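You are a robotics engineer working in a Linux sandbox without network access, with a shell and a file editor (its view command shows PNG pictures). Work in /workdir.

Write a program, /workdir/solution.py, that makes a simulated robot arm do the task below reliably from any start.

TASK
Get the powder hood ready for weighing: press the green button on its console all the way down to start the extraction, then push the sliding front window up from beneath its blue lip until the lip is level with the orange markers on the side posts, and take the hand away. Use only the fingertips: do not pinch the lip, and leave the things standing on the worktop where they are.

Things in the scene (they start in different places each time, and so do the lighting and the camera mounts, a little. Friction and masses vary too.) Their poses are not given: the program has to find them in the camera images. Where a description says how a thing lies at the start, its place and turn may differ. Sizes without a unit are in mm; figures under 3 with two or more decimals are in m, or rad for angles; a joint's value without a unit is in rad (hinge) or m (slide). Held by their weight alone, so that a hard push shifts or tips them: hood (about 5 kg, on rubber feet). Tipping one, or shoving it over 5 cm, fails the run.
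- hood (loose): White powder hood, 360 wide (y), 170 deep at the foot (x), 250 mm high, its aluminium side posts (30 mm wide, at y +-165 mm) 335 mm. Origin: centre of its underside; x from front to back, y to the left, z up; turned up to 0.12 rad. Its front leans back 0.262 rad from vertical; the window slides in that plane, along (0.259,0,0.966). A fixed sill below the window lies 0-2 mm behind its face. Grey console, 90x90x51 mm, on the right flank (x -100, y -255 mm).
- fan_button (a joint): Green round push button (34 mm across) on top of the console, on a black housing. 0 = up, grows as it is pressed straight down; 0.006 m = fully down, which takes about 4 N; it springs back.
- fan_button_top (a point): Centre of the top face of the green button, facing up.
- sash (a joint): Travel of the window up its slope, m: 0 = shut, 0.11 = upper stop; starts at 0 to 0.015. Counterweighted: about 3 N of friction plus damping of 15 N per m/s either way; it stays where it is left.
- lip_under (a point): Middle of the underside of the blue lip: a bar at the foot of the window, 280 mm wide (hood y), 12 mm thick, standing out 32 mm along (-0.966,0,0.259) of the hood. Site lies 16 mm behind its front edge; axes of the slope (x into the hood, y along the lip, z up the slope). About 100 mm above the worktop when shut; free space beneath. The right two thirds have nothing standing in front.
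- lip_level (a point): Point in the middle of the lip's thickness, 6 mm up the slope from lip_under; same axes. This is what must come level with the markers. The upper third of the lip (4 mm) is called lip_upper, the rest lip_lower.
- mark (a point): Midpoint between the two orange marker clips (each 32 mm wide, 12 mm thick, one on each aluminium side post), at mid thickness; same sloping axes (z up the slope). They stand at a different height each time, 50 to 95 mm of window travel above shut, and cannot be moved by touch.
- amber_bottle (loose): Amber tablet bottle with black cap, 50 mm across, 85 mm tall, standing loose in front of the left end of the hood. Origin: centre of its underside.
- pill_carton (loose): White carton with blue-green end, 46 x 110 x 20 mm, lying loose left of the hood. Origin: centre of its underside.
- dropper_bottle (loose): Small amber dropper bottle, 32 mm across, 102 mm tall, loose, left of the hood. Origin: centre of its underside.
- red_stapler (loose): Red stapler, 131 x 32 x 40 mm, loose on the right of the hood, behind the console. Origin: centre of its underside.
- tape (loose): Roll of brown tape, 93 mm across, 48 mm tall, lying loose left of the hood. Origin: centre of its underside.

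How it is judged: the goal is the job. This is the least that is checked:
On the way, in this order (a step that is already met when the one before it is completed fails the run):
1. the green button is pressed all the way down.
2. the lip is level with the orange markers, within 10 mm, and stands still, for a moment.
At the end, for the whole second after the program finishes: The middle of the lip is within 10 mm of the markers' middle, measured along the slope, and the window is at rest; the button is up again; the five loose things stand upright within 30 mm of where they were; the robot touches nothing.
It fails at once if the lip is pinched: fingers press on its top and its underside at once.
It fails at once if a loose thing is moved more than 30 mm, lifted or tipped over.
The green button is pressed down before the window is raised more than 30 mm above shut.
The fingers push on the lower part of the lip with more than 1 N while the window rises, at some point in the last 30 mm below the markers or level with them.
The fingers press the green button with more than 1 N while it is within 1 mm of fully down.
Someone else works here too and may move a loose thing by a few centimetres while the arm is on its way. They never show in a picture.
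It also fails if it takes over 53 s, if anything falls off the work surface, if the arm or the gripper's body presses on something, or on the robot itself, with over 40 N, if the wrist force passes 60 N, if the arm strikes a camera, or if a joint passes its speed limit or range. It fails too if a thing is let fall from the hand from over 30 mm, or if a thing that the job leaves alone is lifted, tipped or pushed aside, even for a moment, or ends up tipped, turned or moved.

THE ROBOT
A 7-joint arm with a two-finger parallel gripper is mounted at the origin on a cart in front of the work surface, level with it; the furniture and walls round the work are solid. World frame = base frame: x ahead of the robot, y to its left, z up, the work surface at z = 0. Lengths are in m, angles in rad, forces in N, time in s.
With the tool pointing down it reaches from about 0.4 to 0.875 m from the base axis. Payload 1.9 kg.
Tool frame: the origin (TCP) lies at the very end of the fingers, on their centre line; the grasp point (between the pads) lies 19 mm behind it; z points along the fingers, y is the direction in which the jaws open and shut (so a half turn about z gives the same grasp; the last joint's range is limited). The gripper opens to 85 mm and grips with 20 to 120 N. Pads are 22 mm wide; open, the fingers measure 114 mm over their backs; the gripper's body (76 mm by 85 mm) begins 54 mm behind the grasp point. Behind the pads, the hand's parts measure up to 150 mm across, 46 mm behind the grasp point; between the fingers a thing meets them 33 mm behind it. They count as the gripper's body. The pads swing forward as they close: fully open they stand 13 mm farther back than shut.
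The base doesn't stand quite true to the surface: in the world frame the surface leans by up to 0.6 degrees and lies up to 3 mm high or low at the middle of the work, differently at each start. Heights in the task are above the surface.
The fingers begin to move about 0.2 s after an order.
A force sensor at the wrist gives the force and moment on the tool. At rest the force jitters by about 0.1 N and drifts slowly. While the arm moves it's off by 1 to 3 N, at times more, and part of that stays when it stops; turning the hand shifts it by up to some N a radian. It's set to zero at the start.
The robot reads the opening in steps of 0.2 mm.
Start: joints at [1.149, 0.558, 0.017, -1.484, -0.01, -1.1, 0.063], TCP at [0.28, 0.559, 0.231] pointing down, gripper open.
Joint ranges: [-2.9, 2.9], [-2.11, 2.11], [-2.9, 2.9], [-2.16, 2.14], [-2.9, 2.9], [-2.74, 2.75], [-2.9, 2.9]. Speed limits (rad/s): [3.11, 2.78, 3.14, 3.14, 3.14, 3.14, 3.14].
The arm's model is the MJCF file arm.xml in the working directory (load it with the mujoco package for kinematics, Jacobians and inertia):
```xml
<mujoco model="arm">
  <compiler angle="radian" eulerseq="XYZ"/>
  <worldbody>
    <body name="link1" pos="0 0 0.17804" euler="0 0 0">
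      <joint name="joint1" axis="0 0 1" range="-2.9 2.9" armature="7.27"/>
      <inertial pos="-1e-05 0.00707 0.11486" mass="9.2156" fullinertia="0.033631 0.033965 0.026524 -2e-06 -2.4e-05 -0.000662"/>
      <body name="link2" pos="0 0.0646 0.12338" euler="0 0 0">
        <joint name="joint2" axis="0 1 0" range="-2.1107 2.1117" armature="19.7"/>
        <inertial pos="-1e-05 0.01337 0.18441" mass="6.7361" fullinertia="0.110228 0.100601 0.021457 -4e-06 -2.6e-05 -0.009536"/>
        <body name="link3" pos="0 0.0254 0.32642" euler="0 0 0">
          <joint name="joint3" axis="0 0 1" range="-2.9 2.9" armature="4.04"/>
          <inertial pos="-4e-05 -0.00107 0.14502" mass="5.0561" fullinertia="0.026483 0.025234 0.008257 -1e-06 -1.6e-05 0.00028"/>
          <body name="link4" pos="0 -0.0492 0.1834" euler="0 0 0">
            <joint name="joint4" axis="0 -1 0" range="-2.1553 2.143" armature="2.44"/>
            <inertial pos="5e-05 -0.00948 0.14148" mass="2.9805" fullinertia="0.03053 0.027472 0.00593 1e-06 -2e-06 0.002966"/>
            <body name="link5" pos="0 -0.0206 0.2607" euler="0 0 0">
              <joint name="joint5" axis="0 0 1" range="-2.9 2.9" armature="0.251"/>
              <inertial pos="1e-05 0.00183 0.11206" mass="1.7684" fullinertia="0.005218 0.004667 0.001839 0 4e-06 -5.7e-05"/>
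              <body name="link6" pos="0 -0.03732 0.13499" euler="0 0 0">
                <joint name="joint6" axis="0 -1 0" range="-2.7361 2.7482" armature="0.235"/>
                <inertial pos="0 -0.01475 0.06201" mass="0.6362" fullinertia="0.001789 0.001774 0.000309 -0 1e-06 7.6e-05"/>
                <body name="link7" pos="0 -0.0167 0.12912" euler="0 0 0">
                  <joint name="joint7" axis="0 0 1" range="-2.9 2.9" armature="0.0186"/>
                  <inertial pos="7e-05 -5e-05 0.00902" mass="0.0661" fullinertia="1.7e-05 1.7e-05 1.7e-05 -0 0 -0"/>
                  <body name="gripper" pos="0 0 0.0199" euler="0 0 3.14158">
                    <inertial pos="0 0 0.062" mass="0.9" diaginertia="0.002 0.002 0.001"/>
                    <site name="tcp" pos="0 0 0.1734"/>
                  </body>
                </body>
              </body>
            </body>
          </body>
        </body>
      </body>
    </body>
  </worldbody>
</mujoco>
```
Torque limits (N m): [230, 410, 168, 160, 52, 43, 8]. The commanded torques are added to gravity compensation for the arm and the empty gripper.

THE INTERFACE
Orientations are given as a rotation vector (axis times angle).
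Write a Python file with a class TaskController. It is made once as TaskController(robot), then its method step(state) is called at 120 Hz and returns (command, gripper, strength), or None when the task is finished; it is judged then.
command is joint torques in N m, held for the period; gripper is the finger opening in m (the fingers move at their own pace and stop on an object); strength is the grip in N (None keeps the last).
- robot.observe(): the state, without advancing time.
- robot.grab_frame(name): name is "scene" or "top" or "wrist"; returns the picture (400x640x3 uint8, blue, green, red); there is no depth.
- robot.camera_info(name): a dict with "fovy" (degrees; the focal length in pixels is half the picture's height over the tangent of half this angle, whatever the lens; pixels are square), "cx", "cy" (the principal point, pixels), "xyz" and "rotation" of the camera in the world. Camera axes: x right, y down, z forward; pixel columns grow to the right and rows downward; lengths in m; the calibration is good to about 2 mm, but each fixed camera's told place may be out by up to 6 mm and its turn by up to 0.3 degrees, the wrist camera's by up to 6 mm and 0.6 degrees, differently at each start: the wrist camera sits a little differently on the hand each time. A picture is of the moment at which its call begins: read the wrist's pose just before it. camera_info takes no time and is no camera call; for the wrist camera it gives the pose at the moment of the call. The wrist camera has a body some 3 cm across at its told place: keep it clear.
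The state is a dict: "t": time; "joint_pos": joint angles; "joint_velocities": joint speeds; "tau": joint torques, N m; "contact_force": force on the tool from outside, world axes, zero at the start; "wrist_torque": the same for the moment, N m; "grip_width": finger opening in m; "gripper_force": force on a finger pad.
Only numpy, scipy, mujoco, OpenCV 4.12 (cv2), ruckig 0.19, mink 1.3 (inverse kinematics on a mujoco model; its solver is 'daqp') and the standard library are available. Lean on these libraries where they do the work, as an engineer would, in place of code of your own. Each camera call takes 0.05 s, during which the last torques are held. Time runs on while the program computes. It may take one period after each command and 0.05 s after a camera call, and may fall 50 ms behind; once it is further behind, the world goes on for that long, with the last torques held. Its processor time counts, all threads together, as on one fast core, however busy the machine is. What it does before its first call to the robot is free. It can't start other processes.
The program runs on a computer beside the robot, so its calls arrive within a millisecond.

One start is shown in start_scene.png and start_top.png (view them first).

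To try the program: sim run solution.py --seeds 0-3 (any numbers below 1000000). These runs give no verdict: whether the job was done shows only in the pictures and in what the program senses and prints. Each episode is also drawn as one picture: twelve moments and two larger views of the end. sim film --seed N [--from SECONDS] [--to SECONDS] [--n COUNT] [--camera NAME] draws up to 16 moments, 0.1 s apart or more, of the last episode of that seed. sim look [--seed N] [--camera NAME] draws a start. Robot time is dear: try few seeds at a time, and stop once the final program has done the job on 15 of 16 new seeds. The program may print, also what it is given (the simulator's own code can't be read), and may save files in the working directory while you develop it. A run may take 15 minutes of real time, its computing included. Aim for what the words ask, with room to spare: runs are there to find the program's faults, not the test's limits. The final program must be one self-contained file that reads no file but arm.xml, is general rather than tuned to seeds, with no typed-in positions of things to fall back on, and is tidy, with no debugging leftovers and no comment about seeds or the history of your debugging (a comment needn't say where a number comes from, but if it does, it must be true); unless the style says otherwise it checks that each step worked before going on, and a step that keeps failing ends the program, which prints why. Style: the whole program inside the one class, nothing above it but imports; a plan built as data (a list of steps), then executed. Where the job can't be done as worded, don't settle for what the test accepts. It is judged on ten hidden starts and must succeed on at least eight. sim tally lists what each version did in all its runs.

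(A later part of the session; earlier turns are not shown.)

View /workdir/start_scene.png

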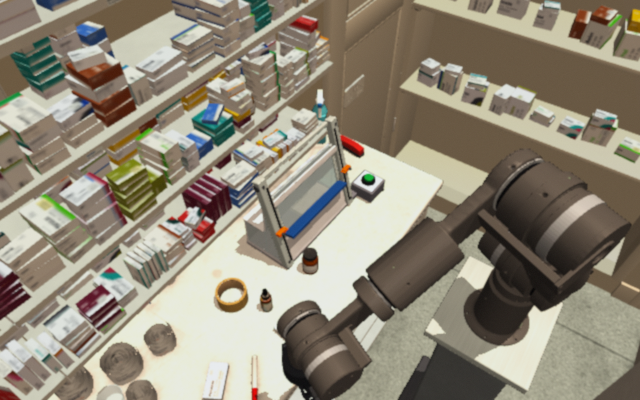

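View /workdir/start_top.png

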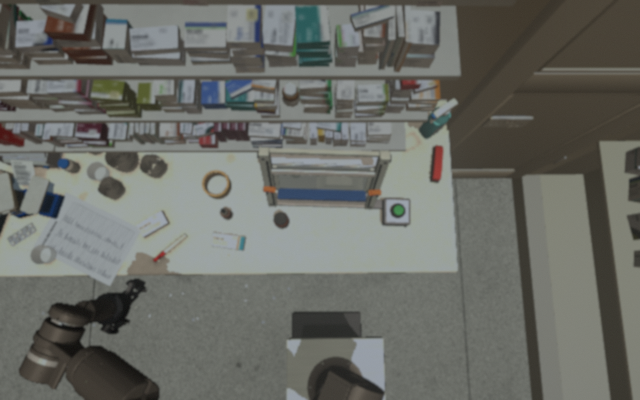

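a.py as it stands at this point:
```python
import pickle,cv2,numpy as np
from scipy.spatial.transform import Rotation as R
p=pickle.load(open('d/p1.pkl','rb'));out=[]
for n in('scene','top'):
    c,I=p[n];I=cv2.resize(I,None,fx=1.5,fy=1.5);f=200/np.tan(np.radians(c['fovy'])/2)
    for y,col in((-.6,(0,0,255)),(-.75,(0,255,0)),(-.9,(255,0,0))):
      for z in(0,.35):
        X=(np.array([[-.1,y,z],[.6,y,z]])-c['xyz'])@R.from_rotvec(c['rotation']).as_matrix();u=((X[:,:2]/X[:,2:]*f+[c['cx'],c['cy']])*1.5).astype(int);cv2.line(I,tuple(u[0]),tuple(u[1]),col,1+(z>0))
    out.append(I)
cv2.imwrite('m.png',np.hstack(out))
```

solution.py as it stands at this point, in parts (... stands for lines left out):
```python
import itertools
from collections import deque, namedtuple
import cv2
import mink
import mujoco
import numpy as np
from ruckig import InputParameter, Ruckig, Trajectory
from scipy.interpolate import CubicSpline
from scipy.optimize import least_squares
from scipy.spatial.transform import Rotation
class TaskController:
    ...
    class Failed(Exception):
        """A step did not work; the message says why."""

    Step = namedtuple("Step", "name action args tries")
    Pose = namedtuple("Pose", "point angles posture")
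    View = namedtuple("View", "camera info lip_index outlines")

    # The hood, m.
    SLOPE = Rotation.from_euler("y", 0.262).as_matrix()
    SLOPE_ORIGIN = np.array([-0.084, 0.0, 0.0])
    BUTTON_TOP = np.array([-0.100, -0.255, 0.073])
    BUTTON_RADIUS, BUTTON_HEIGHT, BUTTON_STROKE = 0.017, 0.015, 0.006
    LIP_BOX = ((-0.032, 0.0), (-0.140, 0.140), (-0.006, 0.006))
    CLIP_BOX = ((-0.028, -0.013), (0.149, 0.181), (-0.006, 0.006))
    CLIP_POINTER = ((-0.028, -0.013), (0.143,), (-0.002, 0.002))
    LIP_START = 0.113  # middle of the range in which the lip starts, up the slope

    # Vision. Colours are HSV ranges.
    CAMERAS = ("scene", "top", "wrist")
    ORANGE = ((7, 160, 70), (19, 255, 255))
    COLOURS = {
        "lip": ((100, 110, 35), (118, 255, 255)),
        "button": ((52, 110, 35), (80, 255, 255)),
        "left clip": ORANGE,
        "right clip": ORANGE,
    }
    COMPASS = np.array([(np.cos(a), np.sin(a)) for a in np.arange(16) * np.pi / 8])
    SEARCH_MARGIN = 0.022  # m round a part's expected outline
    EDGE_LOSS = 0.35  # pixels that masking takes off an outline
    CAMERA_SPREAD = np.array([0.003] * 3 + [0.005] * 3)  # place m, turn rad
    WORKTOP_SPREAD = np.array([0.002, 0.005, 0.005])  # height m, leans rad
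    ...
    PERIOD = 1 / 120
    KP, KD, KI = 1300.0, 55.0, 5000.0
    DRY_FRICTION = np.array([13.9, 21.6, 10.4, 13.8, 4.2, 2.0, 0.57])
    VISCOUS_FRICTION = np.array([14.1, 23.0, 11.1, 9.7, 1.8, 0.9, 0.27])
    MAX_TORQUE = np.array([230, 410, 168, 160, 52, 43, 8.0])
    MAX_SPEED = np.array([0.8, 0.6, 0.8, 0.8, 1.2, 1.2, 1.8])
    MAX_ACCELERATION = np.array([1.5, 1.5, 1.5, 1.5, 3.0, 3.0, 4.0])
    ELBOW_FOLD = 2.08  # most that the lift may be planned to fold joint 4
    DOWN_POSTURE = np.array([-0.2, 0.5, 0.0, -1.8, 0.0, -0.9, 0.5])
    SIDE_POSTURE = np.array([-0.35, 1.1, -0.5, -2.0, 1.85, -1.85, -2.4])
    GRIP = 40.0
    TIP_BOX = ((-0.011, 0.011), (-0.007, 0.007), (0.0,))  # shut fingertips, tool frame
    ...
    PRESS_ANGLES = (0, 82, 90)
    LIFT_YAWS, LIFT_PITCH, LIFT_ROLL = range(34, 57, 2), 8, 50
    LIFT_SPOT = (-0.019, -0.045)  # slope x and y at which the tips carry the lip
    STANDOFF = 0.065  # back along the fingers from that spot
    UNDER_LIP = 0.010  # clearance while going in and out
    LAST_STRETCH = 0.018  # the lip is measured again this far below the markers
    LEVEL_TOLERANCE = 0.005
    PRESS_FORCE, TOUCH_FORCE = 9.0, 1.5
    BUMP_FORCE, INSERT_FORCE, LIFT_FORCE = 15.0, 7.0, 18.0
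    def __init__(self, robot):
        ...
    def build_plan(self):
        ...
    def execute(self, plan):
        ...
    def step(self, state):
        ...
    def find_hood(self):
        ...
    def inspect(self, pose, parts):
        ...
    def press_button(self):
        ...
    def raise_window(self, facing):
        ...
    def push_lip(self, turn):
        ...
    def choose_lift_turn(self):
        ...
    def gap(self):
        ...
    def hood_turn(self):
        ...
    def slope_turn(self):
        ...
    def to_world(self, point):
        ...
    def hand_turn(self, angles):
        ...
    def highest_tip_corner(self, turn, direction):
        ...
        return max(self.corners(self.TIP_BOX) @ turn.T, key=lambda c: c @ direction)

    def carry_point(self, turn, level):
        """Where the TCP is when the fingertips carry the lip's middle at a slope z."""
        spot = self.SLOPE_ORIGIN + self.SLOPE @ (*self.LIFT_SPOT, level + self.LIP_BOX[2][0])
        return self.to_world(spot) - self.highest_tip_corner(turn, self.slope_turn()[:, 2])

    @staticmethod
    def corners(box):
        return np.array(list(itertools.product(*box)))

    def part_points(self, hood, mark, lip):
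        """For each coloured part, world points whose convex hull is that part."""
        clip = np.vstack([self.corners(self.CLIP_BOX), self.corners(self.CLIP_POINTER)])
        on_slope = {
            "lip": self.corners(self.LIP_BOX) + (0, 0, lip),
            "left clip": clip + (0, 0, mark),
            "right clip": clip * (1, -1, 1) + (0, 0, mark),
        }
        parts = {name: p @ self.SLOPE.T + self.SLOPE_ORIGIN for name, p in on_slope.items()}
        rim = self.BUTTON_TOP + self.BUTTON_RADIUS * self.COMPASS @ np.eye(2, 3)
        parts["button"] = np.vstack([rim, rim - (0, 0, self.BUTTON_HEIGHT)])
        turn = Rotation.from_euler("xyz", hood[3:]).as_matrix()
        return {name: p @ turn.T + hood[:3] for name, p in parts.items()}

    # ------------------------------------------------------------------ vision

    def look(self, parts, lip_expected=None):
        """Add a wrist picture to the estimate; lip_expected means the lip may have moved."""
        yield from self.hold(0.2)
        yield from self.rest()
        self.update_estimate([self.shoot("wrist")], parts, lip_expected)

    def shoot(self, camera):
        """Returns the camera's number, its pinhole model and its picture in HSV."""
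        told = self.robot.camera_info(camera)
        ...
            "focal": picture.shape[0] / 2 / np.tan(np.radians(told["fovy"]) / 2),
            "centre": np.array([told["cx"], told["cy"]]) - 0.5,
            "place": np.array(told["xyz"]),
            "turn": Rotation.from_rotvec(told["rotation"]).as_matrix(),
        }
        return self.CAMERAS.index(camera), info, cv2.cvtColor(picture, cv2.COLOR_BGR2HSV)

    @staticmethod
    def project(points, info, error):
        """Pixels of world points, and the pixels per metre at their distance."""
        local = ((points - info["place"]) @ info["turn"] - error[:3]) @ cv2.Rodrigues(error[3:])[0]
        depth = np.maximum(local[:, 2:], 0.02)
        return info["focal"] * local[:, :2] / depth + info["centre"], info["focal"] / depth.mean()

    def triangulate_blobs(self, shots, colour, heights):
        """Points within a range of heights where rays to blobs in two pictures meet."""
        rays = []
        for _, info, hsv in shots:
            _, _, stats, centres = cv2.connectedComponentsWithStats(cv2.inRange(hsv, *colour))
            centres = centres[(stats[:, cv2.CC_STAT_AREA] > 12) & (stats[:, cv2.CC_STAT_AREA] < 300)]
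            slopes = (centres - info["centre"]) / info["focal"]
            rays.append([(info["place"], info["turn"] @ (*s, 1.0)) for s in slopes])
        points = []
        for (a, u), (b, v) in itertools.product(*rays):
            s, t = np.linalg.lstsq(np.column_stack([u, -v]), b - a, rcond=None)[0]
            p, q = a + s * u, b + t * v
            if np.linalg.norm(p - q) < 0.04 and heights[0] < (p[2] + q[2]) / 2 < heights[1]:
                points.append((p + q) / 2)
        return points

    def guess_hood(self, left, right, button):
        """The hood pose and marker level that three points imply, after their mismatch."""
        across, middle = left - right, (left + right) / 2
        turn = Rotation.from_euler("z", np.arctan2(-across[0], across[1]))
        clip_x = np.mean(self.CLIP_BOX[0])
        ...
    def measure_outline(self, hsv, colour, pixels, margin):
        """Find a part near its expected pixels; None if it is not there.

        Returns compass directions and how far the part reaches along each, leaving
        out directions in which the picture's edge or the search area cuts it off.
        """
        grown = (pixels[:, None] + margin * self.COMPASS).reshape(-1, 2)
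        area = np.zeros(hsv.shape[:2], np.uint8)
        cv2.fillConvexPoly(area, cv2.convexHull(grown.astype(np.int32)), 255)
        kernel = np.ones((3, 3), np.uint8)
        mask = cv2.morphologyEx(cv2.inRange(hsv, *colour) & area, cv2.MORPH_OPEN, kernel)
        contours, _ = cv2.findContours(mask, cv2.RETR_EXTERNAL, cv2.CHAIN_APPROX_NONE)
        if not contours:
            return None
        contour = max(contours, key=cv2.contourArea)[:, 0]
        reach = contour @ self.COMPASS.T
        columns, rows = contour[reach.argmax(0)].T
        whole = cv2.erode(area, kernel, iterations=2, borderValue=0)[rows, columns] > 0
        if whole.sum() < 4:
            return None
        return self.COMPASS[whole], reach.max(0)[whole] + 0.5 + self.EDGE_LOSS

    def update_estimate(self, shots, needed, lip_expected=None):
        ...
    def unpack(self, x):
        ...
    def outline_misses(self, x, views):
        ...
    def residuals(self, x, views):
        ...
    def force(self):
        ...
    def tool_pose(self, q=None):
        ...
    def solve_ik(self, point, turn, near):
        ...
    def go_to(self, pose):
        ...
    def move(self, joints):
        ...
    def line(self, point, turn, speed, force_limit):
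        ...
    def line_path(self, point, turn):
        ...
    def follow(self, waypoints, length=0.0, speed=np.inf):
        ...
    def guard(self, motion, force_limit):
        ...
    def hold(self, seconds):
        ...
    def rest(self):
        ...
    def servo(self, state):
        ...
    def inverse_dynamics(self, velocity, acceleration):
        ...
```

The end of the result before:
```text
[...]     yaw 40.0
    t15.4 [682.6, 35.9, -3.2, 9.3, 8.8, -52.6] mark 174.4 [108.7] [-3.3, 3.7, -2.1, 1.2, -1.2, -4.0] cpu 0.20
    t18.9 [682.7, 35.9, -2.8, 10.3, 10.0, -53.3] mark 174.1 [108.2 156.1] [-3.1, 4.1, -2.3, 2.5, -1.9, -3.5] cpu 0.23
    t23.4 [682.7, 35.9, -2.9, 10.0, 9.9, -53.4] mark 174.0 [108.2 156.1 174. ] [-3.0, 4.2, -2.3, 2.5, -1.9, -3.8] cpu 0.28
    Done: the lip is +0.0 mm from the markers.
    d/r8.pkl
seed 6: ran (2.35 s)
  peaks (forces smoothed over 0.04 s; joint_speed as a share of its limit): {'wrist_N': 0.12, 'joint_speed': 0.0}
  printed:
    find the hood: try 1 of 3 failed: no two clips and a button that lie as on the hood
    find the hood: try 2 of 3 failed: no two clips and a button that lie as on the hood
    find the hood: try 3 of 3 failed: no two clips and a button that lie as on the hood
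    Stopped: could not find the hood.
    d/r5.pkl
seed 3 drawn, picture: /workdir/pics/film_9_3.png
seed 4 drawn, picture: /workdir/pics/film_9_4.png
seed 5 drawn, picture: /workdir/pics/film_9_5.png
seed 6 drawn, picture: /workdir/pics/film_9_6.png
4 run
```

```bash
cd /workdir; cat > a.py <<'E'
import pickle,cv2,numpy as np,itertools
from solution import *
np.set_printoptions(precision=3,suppress=True,linewidth=160)
V=pickle.load(open('d/r5.pkl','rb'))[0];c=TaskController(None)
shots=[(i,V[i][1],cv2.cvtColor(V[i][2],cv2.COLOR_BGR2HSV)) for i in(0,1)]
cl=c.triangulate_blobs(shots,c.ORANGE,(.05,.3));bt=c.triangulate_blobs(shots,c.COLOURS['button'],(-.05,.15));print(np.array(cl),np.array(bt))
print(sorted(c.guess_hood(l,r,b)[0] for l,r in itertools.permutations(cl,2) for b in bt)[:3])
o=[]
for i in(0,1):
    I=V[i][2];J=I//3;J[cv2.inRange(shots[i][2],*c.ORANGE)>0]=(0,128,255);J[cv2.inRange(shots[i][2],*c.COLOURS['button'])>0]=(0,255,0);J[cv2.inRange(shots[i][2],*c.COLOURS['lip'])>0]=(255,0,0)
    o.append(cv2.resize(np.hstack([I[80:300,200:500],J[80:300,200:500]]),None,fx=3,fy=3,interpolation=0))
cv2.imwrite('m.png',np.vstack(o))
E
python a.py
```

View /workdir/m.png

```text
[[ 0.601 -0.173  0.182]] [[ 0.552 -0.265  0.064]]
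[]
```

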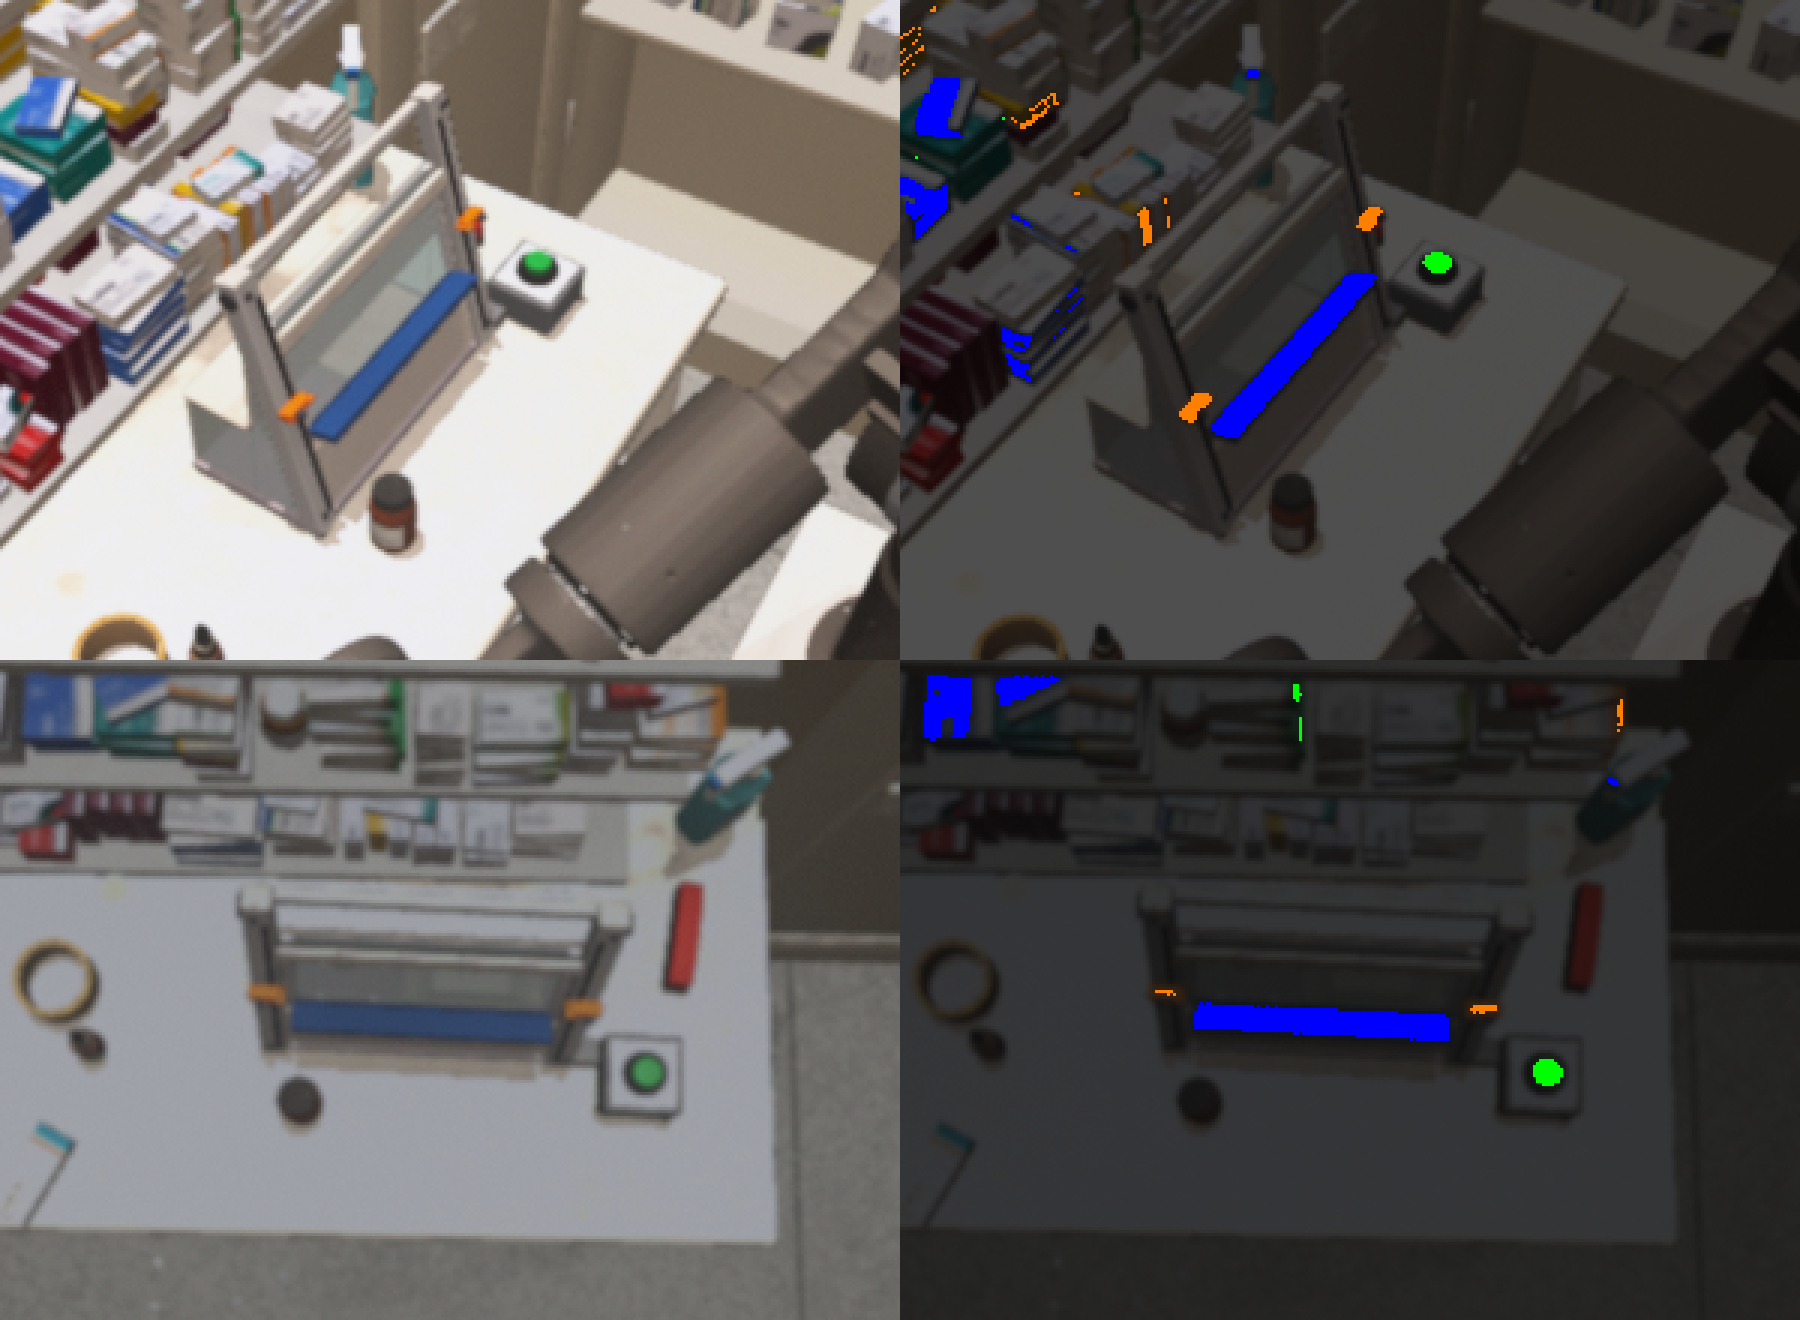

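```bash
cd /workdir; mkdir -p lk; for s in $(seq 100 129); do for c in scene top; do f=$(sim look --seed $s --camera $c | awk '{print $2}'); mv $f lk/${c}_$s.png; done; done; cat > a.py <<'E'
import cv2,numpy as np
T=[]
for s in range(100,130):
  line=''
  for c,(x0,x1,y0,y1) in(('scene',(250,410,110,260)),('top',(250,460,160,260))):
    I=cv2.imread(f'lk/{c}_{s}.png')[y0:y1,x0:x1];h=cv2.cvtColor(I,cv2.COLOR_BGR2HSV)
    for lo,hi in(((6,60,90),(20,255,255)),((45,50,40),(82,255,255)),((97,60,35),(122,255,255))):
        S=cv2.erode(h[...,1]&cv2.inRange(h,lo,hi),np.ones((3,3),np.uint8));k=S>=max(1,.85*S.max());line+=' %-16s'%np.median(h[k],axis=0).astype(int)
    T.append(cv2.copyMakeBorder(I,0,150-I.shape[0],0,0,0))
  print(s,line)
cv2.imwrite('m.png',np.vstack([np.hstack(T[k:k+10]) for k in range(0,60,10)]))
E
python a.py
```

View /workdir/m.png

```text
100  [ 14 255 226]    [ 67 220 166]    [108 198 132]    [ 13 166 178]    [ 63 116 155]    [108 113 113]   
101  [ 14 255 240]    [ 67 220 165]    [108 202 158]    [ 12 200 182]    [ 65 146 133]    [108 169 112]   
102  [ 13 255 230]    [ 67 214 153]    [108 201 148]    [ 10 181 174]    [ 64 126 128]    [109 137 114]   
103  [ 16 255 233]    [ 68 230 181]    [108 203 169]    [ 15 194 181]    [ 66 155 154]    [108 169 133]   
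104  [ 13 255 239]    [ 67 216 137]    [108 197 123]    [ 10 202 188]    [ 66 141 125]    [108 167  97]   
105  [ 14 231 241]    [ 66 195 200]    [109 166 160]    [ 12 200 177]    [ 65 140 168]    [108 168 112]   
106  [ 11 255 156]    [ 67 219 149]    [108 200 111]    [ 11 206 145]    [ 66 161 106]    [107 173  79]   
107  [ 16 255 233]    [ 67 225 193]    [108 199 147]    [ 14 198 146]    [ 66 153 132]    [107 173  88]   
108  [ 12 255 235]    [ 66 222 127]    [107 204 116]    [ 12 202 162]    [ 66 157 104]    [107 176  89]   
109  [ 14 255 241]    [ 67 214 147]    [108 200 129]    [ 11 201 174]    [ 66 139 126]    [108 174  93]   
110  [ 13 255 240]    [ 66 216 142]    [107 196  73]    [ 11 205 168]    [ 65 159  96]    [106 174  54]   
111  [ 11 255 136]    [ 65 207 119]    [106 191  90]    [ 11 206 136]    [ 65 158  94]    [106 163  72]   
112  [ 13 255 229]    [ 67 223 155]    [108 193 143]    [ 11 203 159]    [ 66 156 112]    [107 171  97]   
113  [ 13 255 234]    [ 68 226 148]    [107 206 148]    [ 11 180 164]    [ 66 127 128]    [108 142 109]   
114  [ 16 255 231]    [ 67 224 204]    [106 201 173]    [ 15 194 164]    [ 66 152 152]    [106 169 120]   
115  [ 15 230 237]    [ 65 188 202]    [108 165 153]    [ 14 196 165]    [ 65 150 153]    [108 168 108]   
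116  [ 15 255 236]    [ 66 220 157]    [107 202 150]    [ 13 166 174]    [ 63 110 145]    [108 131 117]   
117  [ 12 220 231]    [ 62 159 157]    [111 130 119]    [ 11 203 175]    [ 65 158 121]    [108 172  88]   
118  [ 16 245 240]    [ 66 193 189]    [108 171 150]    [ 13 200 154]    [ 66 157 120]    [107 173  90]   
119  [ 12 255 229]    [ 67 222 159]    [108 205 135]    [ 11 200 180]    [ 66 150 137]    [108 166 107]   
120  [ 16 255 225]    [ 67 223 157]    [107 203 147]    [ 15 194 181]    [ 66 143 155]    [107 170 125]   
121  [ 11 255 212]    [ 67 226 148]    [107 200 121]    [ 10 178 156]    [ 64 129 120]    [108 125  98]   
122  [ 13 255 242]    [ 66 218 159]    [108 202 151]    [  9 171 158]    [ 61 106 113]    [109 108  97]   
123  [ 11 252 122]    [ 67 221  80]    [108 198  71]    [ 11 206 136]    [ 66 160  73]    [107 167  60]   
124  [ 14 255 247]    [ 66 218 177]    [107 194 159]    [ 11 201 186]    [ 65 142 143]    [107 164 112]   
125  [ 14 232 224]    [ 64 172 147]    [108 162 144]    [ 13 166 157]    [ 63 114 125]    [107 119 107]   
126  [ 15 239 243]    [ 64 176 163]    [108 160 134]    [ 13 200 166]    [ 66 153 115]    [106 170  88]   
127  [ 13 225 243]    [ 64 172 162]    [109 152 147]    [ 11 185 156]    [ 65 133 111]    [108 139  91]   
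128  [ 14 255 241]    [ 67 223 171]    [108 197 141]    [ 11 202 186]    [ 66 150 136]    [108 167 104]   
129  [ 13 255 244]    [ 66 215 162]    [108 198 135]    [ 11 200 158]    [ 65 145 112]    [107 173  81]
```

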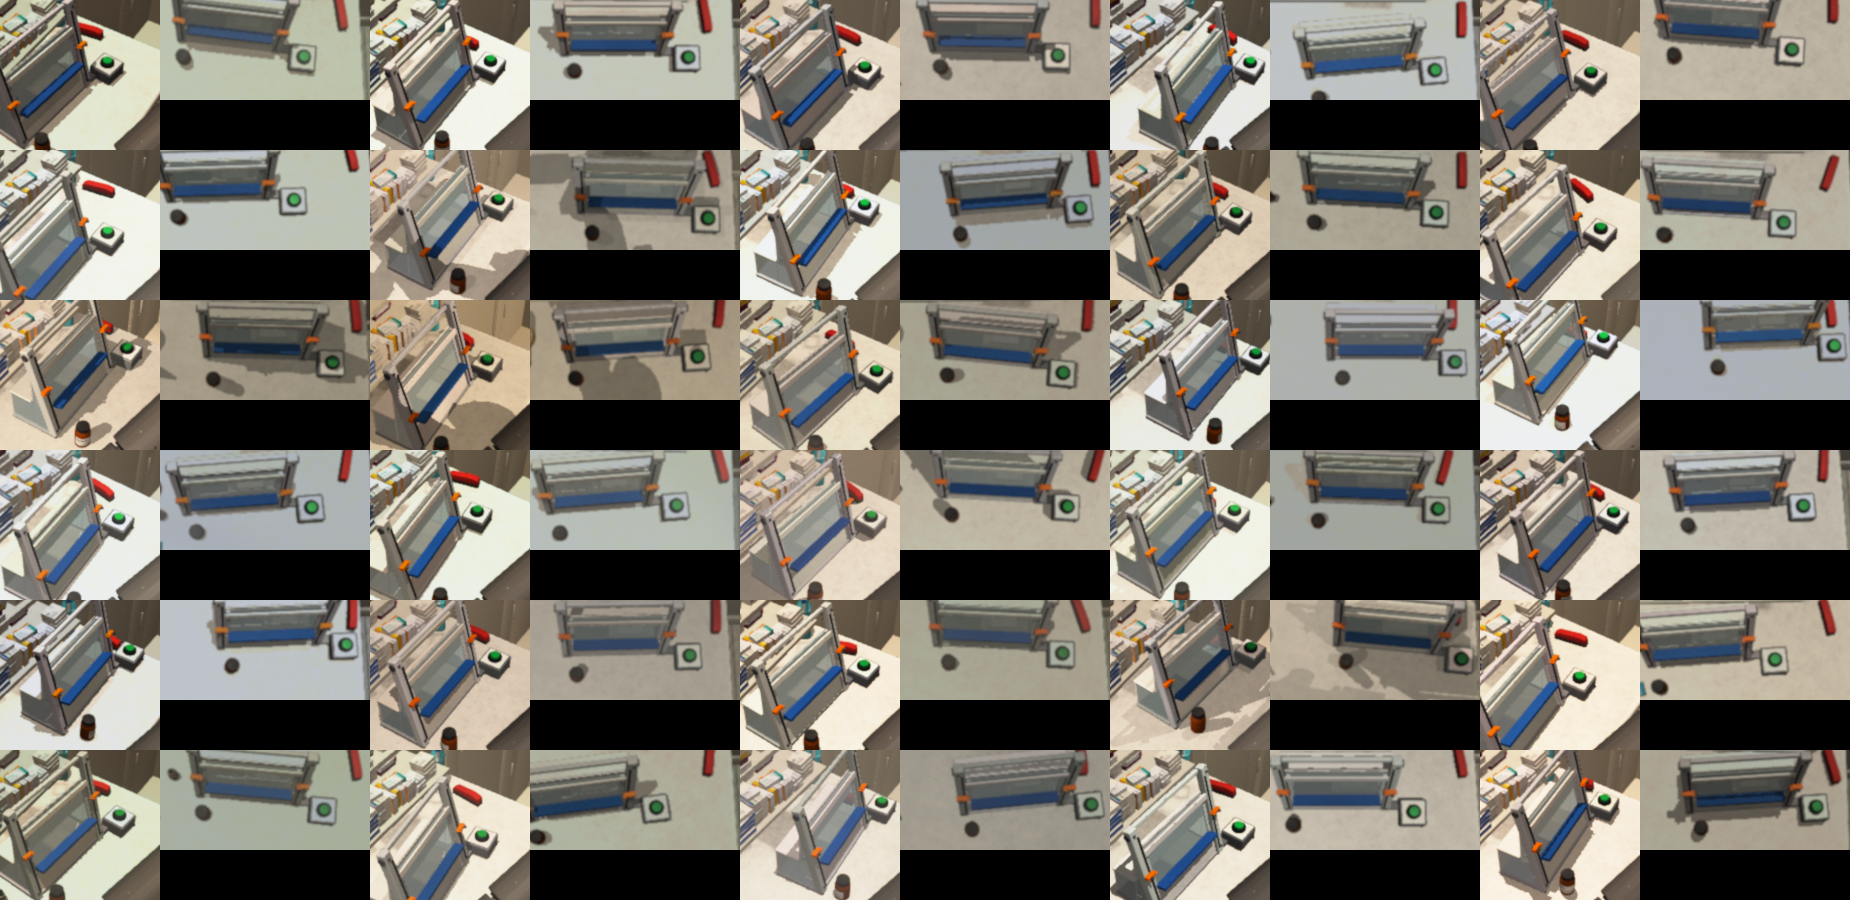

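```bash
cd /workdir; python - <<'E'
s=open('solution.py').read()
s=s.replace('''    # Vision. Colours are HSV ranges.
''','''    # Vision. Colours are HSV ranges; glare can leave a part paler than its range.
''').replace("((7, 160, 70), (19, 255, 255))","((6, 160, 60), (21, 255, 255))").replace("((52, 110, 35), (80, 255, 255))","((50, 110, 30), (80, 255, 255))").replace("((100, 110, 35), (118, 255, 255))","((99, 110, 30), (119, 255, 255))")
s=s.replace('''    COMPASS =''','''    PALENESS = (1.0, 0.8, 0.6)  # shares of a colour's least saturation to search with
    COMPASS =''')
old=s[s.index("    def triangulate_blobs"):s.index("        points = []\n")]
s=s.replace(old,'''    @staticmethod
    def colour_mask(hsv, colour, saturation):
        (hue, _, value), upper = colour
        return cv2.inRange(hsv, (hue, int(saturation), value), upper)

    def blob_centres(self, hsv, colour):
        """Middles of the small patches of a colour, vivid or pale."""
        found = []
        for share in self.PALENESS:
            mask = self.colour_mask(hsv, colour, share * colour[0][1])
            _, _, stats, centres = cv2.connectedComponentsWithStats(mask)
            area = stats[:, cv2.CC_STAT_AREA]
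            found += [c for c in centres[(area > 15) & (area < 300)]
                      if all(np.linalg.norm(c - other) > 2 for other in found)]
        return found

    def triangulate_blobs(self, shots, colour, heights):
        """Points within a range of heights where rays to blobs in two pictures meet."""
        rays = []
        for _, info, hsv in shots:
            slopes = [(c - info["centre"]) / info["focal"] for c in self.blob_centres(hsv, colour)]
            rays.append([(info["place"], info["turn"] @ (*s, 1.0)) for s in slopes])
''')
s=s.replace('''        mask = cv2.morphologyEx(cv2.inRange(hsv, *colour) & area, cv2.MORPH_OPEN, kernel)
''','''        usual = colour[0][1]
        pale = self.colour_mask(hsv, colour, self.PALENESS[-1] * usual) & area
        most_vivid = cv2.erode(hsv[..., 1] & pale, kernel).max()
        mask = self.colour_mask(hsv, colour, min(usual, 0.7 * most_vivid)) & pale
        mask = cv2.morphologyEx(mask, cv2.MORPH_OPEN, kernel)
''')
open('solution.py','w').write(s)
E
cat > a.py <<'E'
import pickle,cv2,numpy as np,itertools,time
from solution import *
np.set_printoptions(precision=1,suppress=True,linewidth=160)
CS=[]
for k in (4,5,6,7,8):
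    V,L,EST,_=pickle.load(open(f'd/r{k}.pkl','rb'));c=TaskController(None)
    it=iter([(c.CAMERAS.index(v[0]),v[1],cv2.cvtColor(v[2],cv2.COLOR_BGR2HSV)) for v in V]);c.shoot=lambda n:next(it)
    t=time.time();list(c.find_hood());print(k,c.hood*1e3,time.time()-t)
    if k==5:continue
    for i in range(7):list(c.look(('lip',) if i>2 else('button',),[None]*5+[0,0] and (None if i<5 else c.mark-.018*(i==5))))
    print(c.hood*1e3,c.mark*1e3,np.array(c.lips)*1e3);L=np.array(L);c.bottom=L[np.where(L[:,0]<11,L[:,6],1).argmin(),4:7];CS.append(c)
X=[np.r_[c.hood,c.mark,c.camera_errors.ravel(),c.lips] for c in CS]
def f(z):
    g=z[:8];T=TaskController
    T.SLOPE_ORIGIN=np.array([g[0],0,0]);T.BUTTON_TOP=np.array([-.1,-.255,g[1]]);T.BUTTON_HEIGHT=g[2];T.CLIP_BOX=((g[3],g[4]),(.149,.181),(-.006,.006));T.CLIP_POINTER=((g[3],g[4]),(g[5],),(-.002,.002));T.LIP_BOX=((-.032,g[6]),(-.14,.14),(-.006,.006))
    return np.concatenate([c.residuals(x,c.views) for c,x in zip(CS,z[8:].reshape(4,-1))])
r=least_squares(f,np.r_[-.084,.073,.015,-.028,-.013,.143,0,0,np.ravel(X)],loss='cauchy',x_scale=.003,max_nfev=25)
print(r.x[:8]*1e3)
for c,x in zip(CS,r.x[8:].reshape(4,-1)):
    c.hood=x[:6];print(x[:7]*1e3,x[-3:]*1e3,'tcp at bottom',c.hood_turn().T@(c.bottom-x[:3])*1e3)
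E
python a.py
```

```text
4 [ 632.9   36.1   -1.1    2.8    0.  -100.2] 0.19051599502563477
[628.   41.7  -1.7   9.7   3.4 -99.7] 189.5899853244114 [116.2 172.3 189.5]
5 [670.  -13.1  -1.   -2.7   2.7 -33. ] 0.09422445297241211
6 [678.  -29.7  -0.3  -1.4  -0.7  20.3] 0.14756464958190918
[678.8 -29.4  -3.7   3.2  -0.3  19.1] 176.45753568672038 [109.1 158.6 176.2]
7 [639.4  63.2  -0.6  -1.5   3.3  99.4] 0.1526186466217041
[638.   65.6  -0.   -0.3  14.2 104.3] 169.82851094940168 [117.2 152.3 170.1]
8 [687.6  30.2  -1.1   1.5   0.6 -55.1] 0.1815185546875
[682.7  35.9  -2.9   9.9   9.8 -53.2] 174.0766470551391 [108.3 156.2 174.1]
[  -82.2    69.2    10.2   -28.1   -14.2   143.9    -1.4 23739.6]
[627.4  41.    0.    6.5   1.1 -99.  187.4] [113.9 170.2 187.4] tcp at bottom [ -99.6 -255.    65.4]
[678.6 -29.7  -0.8   2.   -1.5  19.3 173.3] [105.7 155.1 172.9] tcp at bottom [-100.1 -254.7   64.6]
[637.9  65.4   3.5  -1.1  13.4 104.2 166. ] [113.2 148.3 166.1] tcp at bottom [-100.1 -255.6   65.1]
[682.6  35.6  -0.2   7.9   6.1 -52.8 171.2] [105.2 153.1 171.2] tcp at bottom [ -99.6 -255.5   65. ]
```

```bash
cd /workdir; python - <<'E'
s=open('solution.py').read()
s=s.replace("[-0.084, 0.0, 0.0]","[-0.082, 0.0, 0.0]").replace("-0.255, 0.073]","-0.255, 0.070]").replace("0.017, 0.015, 0.006","0.017, 0.011, 0.006").replace("(-0.028, -0.013)","(-0.028, -0.014)").replace("(0.143,)","(0.144,)").replace("LIP_START = 0.113","LIP_START = 0.111")
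s=s.replace("    # The hood, m.\n","    # The hood, m. Sizes that the task does not give were measured in pictures.\n")
open('solution.py','w').write(s)
E
cat solution.py dbg_tail.py > dbg.py; sim run dbg.py --seeds 6,111,122,123,126
```

```text
seed 6: ran (25.02 s, 0.57 s of it while the program computed)
  peaks (forces smoothed over 0.04 s; joint_speed as a share of its limit): {'wrist_N': 13.11, 'joint_speed': 0.55}
  printed:
    t0.1 [669.2, -13.2, -0.9, -1.9, 2.2, -32.1] mark 180.8 [117.9] [-0.0, -0.0, -0.0, -0.0, 0.0, -0.0] cpu 0.08
    t2.7 [657.8, -11.8, -0.1, 0.7, 15.6, -28.7] mark 181.6 [118.2] [-0.2, -6.9, 6.5, 1.2, 2.9, 1.8] cpu 0.24
    t4.4 [658.1, -11.7, -0.1, 2.5, 18.2, -28.8] mark 181.0 [118.7] [-0.3, -7.7, 6.8, 0.6, 3.3, 2.3] cpu 0.16
    t6.0 [654.1, -8.5, -0.2, 1.9, 17.9, -28.6] mark 181.4 [119.] [-3.2, -3.4, 6.9, 1.2, 2.8, 2.1] cpu 0.23
    Button pressed: 12.7 N after 5.4 mm of travel.
    t13.8 [654.4, -8.1, 2.8, 1.1, 13.6, -28.8] mark 182.3 [119.3] [-3.4, -1.7, 3.6, 4.0, 1.6, 1.8] cpu 0.19
    yaw 36.0
    t15.4 [654.5, -8.1, 2.5, 0.9, 13.0, -28.9] mark 182.7 [119.4] [-3.3, -2.0, 3.4, 3.2, 0.8, 1.7] cpu 0.18
    t18.9 [654.7, -8.1, 3.0, 1.8, 14.1, -30.0] mark 182.2 [118.7 164. ] [-3.2, -1.5, 3.3, 5.2, 0.7, 2.6] cpu 0.16
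    t23.5 [654.7, -8.2, 3.0, 1.5, 13.4, -30.2] mark 182.2 [118.7 164.  181.8] [-3.1, -1.5, 3.3, 5.0, 0.6, 2.5] cpu 0.19
    Done: the lip is -0.4 mm from the markers.
    d/r10.pkl
seed 111: ran (16.09 s, 0.38 s of it while the program computed)
  peaks (forces smoothed over 0.04 s; joint_speed as a share of its limit): {'wrist_N': 12.24, 'joint_speed': 0.56}
  printed:
    t0.1 [649.0, 18.7, -0.3, -4.0, -0.4, 33.4] mark 161.9 [118.7] [0.0, -0.0, -0.0, 0.0, -0.0, 0.0] cpu 0.13
    t2.7 [649.7, 19.0, 0.5, -2.9, 0.3, 34.7] mark 160.0 [116.2] [0.2, -0.3, 3.1, -0.2, -1.7, 10.5] cpu 0.17
    t4.3 [650.6, 18.5, 0.4, -5.3, 0.0, 35.6] mark 160.3 [117.8] [0.4, -0.9, 2.9, 0.9, -0.9, 9.4] cpu 0.14
    t6.0 [652.7, 21.6, 0.6, -3.3, 0.2, 36.4] mark 160.6 [118.] [-2.0, -3.4, 2.2, 0.2, -2.2, 8.7] cpu 0.18
    Button pressed: 12.4 N after 5.2 mm of travel.
    t13.7 [652.7, 21.6, 0.6, -3.3, 0.2, 36.4] mark 160.6 [118.] [-2.0, -3.4, 2.2, 0.2, -2.2, 8.7] cpu 0.22
    survey the window: try 1 of 2 failed: the lip is not seen where it should be
    t14.4 [652.7, 21.6, 0.6, -3.3, 0.2, 36.4] mark 160.6 [118.] [-2.0, -3.4, 2.2, 0.2, -2.2, 8.7] cpu 0.29
    survey the window: try 2 of 2 failed: the lip is not seen where it should be
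    Stopped: could not survey the window.
    d/r9.pkl
seed 122: ran (24.59 s, 0.48 s of it while the program computed)
  peaks (forces smoothed over 0.04 s; joint_speed as a share of its limit): {'wrist_N': 12.67, 'joint_speed': 0.56}
  printed:
    t0.1 [665.6, -10.8, -0.9, 0.1, -0.2, -70.3] mark 178.4 [118.1] [-0.0, -0.0, -0.0, -0.0, 0.0, -0.0] cpu 0.17
    t2.7 [667.8, -11.6, -1.0, 0.6, -0.0, -73.4] mark 176.1 [115.4] [0.5, 0.3, -0.5, -0.2, -0.2, -2.1] cpu 0.14
    t4.3 [670.4, -12.6, -1.0, -1.1, -0.3, -72.0] mark 176.1 [115.9] [0.5, -1.5, -0.2, 2.6, 1.9, -3.0] cpu 0.14
    t5.9 [670.9, -9.4, -1.3, -0.1, -0.0, -71.5] mark 176.4 [116.2] [-2.2, -2.0, -0.4, 2.1, 0.9, -3.4] cpu 0.19
    Button pressed: 12.4 N after 5.0 mm of travel.
    t13.6 [670.3, -8.8, 1.8, -0.9, -0.6, -69.8] mark 176.9 [116.7] [-2.3, -0.7, -4.1, 2.2, -0.0, -5.4] cpu 0.24
    yaw 38.0
    t15.2 [670.4, -8.7, 1.2, -1.7, -0.6, -70.2] mark 177.4 [116.9] [-2.2, -1.2, -4.3, 0.7, -1.0, -5.6] cpu 0.18
    t18.6 [670.4, -8.7, 1.1, -1.7, 1.0, -70.2] mark 177.2 [116.8 158.8] [-2.4, -1.2, -4.3, 0.8, -0.6, -5.5] cpu 0.24
    t23.1 [670.4, -8.8, 1.2, -2.0, 0.7, -70.4] mark 177.1 [116.7 158.7 177.5] [-2.3, -1.2, -4.4, 0.8, -0.6, -5.6] cpu 0.22
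    Done: the lip is +0.3 mm from the markers.
    d/r11.pkl
seed 123: ran (25.56 s, 0.49 s of it while the program computed)
  peaks (forces smoothed over 0.04 s; joint_speed as a share of its limit): {'wrist_N': 12.02, 'joint_speed': 0.56}
  printed:
    t0.1 [664.5, -104.4, -0.9, 2.3, 0.3, -74.5] mark 193.8 [109.8] [0.0, 0.0, -0.0, 0.0, -0.0, -0.0] cpu 0.14
    t3.0 [661.4, -100.3, 0.1, 4.8, 3.2, -73.5] mark 191.3 [107.2] [1.2, -1.4, 4.0, 1.4, -4.1, 1.6] cpu 0.16
    t4.5 [661.0, -101.7, 0.5, 4.7, 5.9, -76.2] mark 190.7 [107.4] [1.3, -1.9, 3.9, 0.3, -1.8, 5.2] cpu 0.20
    t6.2 [661.9, -100.2, 0.5, 5.4, 6.3, -76.1] mark 190.6 [107.3] [-0.1, -2.8, 3.9, 0.1, -2.2, 5.2] cpu 0.11
    Button pressed: 12.1 N after 6.0 mm of travel.
    t13.8 [661.1, -99.6, 2.6, 5.8, 7.7, -74.4] mark 190.9 [107.6] [-0.0, -2.2, 1.3, -1.1, -3.2, 2.9] cpu 0.20
    yaw 34.0
    t15.5 [661.4, -99.6, 2.2, 5.1, 6.6, -74.8] mark 191.3 [107.5] [-0.1, -2.5, 1.1, -2.0, -3.5, 2.7] cpu 0.18
    t19.4 [661.6, -99.8, 2.5, 5.3, 7.5, -75.9] mark 190.9 [107.1 172.6] [-0.1, -2.2, 1.2, -0.6, -3.2, 3.9] cpu 0.14
    t24.1 [661.6, -99.8, 2.5, 5.1, 7.1, -76.1] mark 190.9 [107.1 172.6 190.6] [0.0, -2.2, 1.1, -0.8, -3.5, 3.6] cpu 0.17
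    Done: the lip is -0.2 mm from the markers.
    d/r12.pkl
seed 126: ran (37.99 s, 1.77 s of it while the program computed)
  peaks (forces smoothed over 0.04 s; joint_speed as a share of its limit): {'wrist_N': 12.46, 'joint_speed': 0.56}
  printed:
    t0.1 [617.5, 127.6, -0.9, -2.2, 2.7, 113.6] mark 157.6 [106.4] [0.0, 0.0, 0.0, -0.0, -0.0, -0.0] cpu 0.10
    t2.5 [613.6, 127.0, -0.1, -3.6, 3.1, 114.7] mark 157.7 [104.8] [0.0, -2.0, 1.5, 0.8, -3.3, 3.7] cpu 0.11
    t4.1 [615.4, 126.8, -0.2, -6.1, 2.5, 113.3] mark 158.3 [106.2] [0.5, -4.3, 0.8, -0.2, -4.1, 4.8] cpu 0.16
    t5.8 [613.3, 126.2, -0.3, -6.6, 2.3, 113.5] mark 158.7 [106.4] [0.9, -2.0, 0.7, -0.0, -4.4, 4.6] cpu 0.13
    Button pressed: 12.1 N after 5.1 mm of travel.
    t13.9 [612.5, 126.6, 0.4, -6.9, 3.5, 115.0] mark 159.1 [106.5] [1.3, -2.2, -1.0, -3.4, -6.1, 1.7] cpu 0.26
    yaw 44.0
    t15.6 [612.3, 126.8, 0.2, -6.0, 4.1, 114.6] mark 159.4 [106.5] [2.1, -2.3, -1.4, -3.8, -8.9, 1.9] cpu 0.16
    t18.8 [612.3, 126.8, 0.2, -6.0, 4.1, 114.6] mark 159.4 [106.5] [2.1, -2.3, -1.4, -3.8, -8.9, 1.9] cpu 0.43
    The push was cut short: the lip is not seen where it should be
    t21.7 [612.4, 126.8, 0.2, -5.9, 4.1, 114.4] mark 159.3 [106.5 141.2] [2.2, -2.3, -1.4, -3.8, -9.2, 1.9] cpu 0.39
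    raise the window: try 1 of 3 failed: the lip is -18.1 mm from the markers
    yaw 44.0
    t23.5 [612.1, 126.8, -0.1, -6.2, 5.3, 115.1] mark 159.4 [106.8 141.4] [2.2, -2.6, -1.4, -4.9, -9.1, 1.5] cpu 0.23
    t26.1 [612.1, 126.8, -0.1, -6.2, 5.3, 115.1] mark 159.4 [106.8 141.4] [2.2, -2.6, -1.4, -4.9, -9.1, 1.5] cpu 0.38
    The push was cut short: the lip is not seen where it should be
    t29.1 [612.1, 126.8, -0.1, -6.4, 5.3, 115.1] mark 159.4 [106.8 141.4 150. ] [2.2, -2.6, -1.4, -4.9, -9.1, 1.4] cpu 0.33
    raise the window: try 2 of 3 failed: the lip is -9.4 mm from the markers
    yaw 44.0
    t30.8 [612.1, 126.7, -0.1, -6.5, 5.4, 114.7] mark 159.3 [106.7 141.3 150.1] [2.3, -2.6, -1.3, -4.9, -9.1, 1.5] cpu 0.21
    t33.3 [612.1, 126.7, -0.1, -6.5, 5.4, 114.7] mark 159.3 [106.7 141.3 150.1] [2.3, -2.6, -1.3, -4.9, -9.1, 1.5] cpu 0.29
    The push was cut short: the lip is not seen where it should be
    t36.1 [612.2, 126.6, -0.1, -6.8, 5.1, 114.7] mark 159.3 [106.7 141.3 150.1 154.2] [2.2, -2.6, -1.3, -5.0, -9.0, 1.5] cpu 0.52
    raise the window: try 3 of 3 failed: the lip is -5.1 mm from the markers
    Stopped: could not raise the window.
    d/r13.pkl
seed 6 drawn, picture: /workdir/pics/film_14_6.png
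seed 111 drawn, picture: /workdir/pics/film_14_111.png
seed 122 drawn, picture: /workdir/pics/film_14_122.png
seed 123 drawn, picture: /workdir/pics/film_14_123.png
seed 126 drawn, picture: /workdir/pics/film_14_126.png
5 run
```

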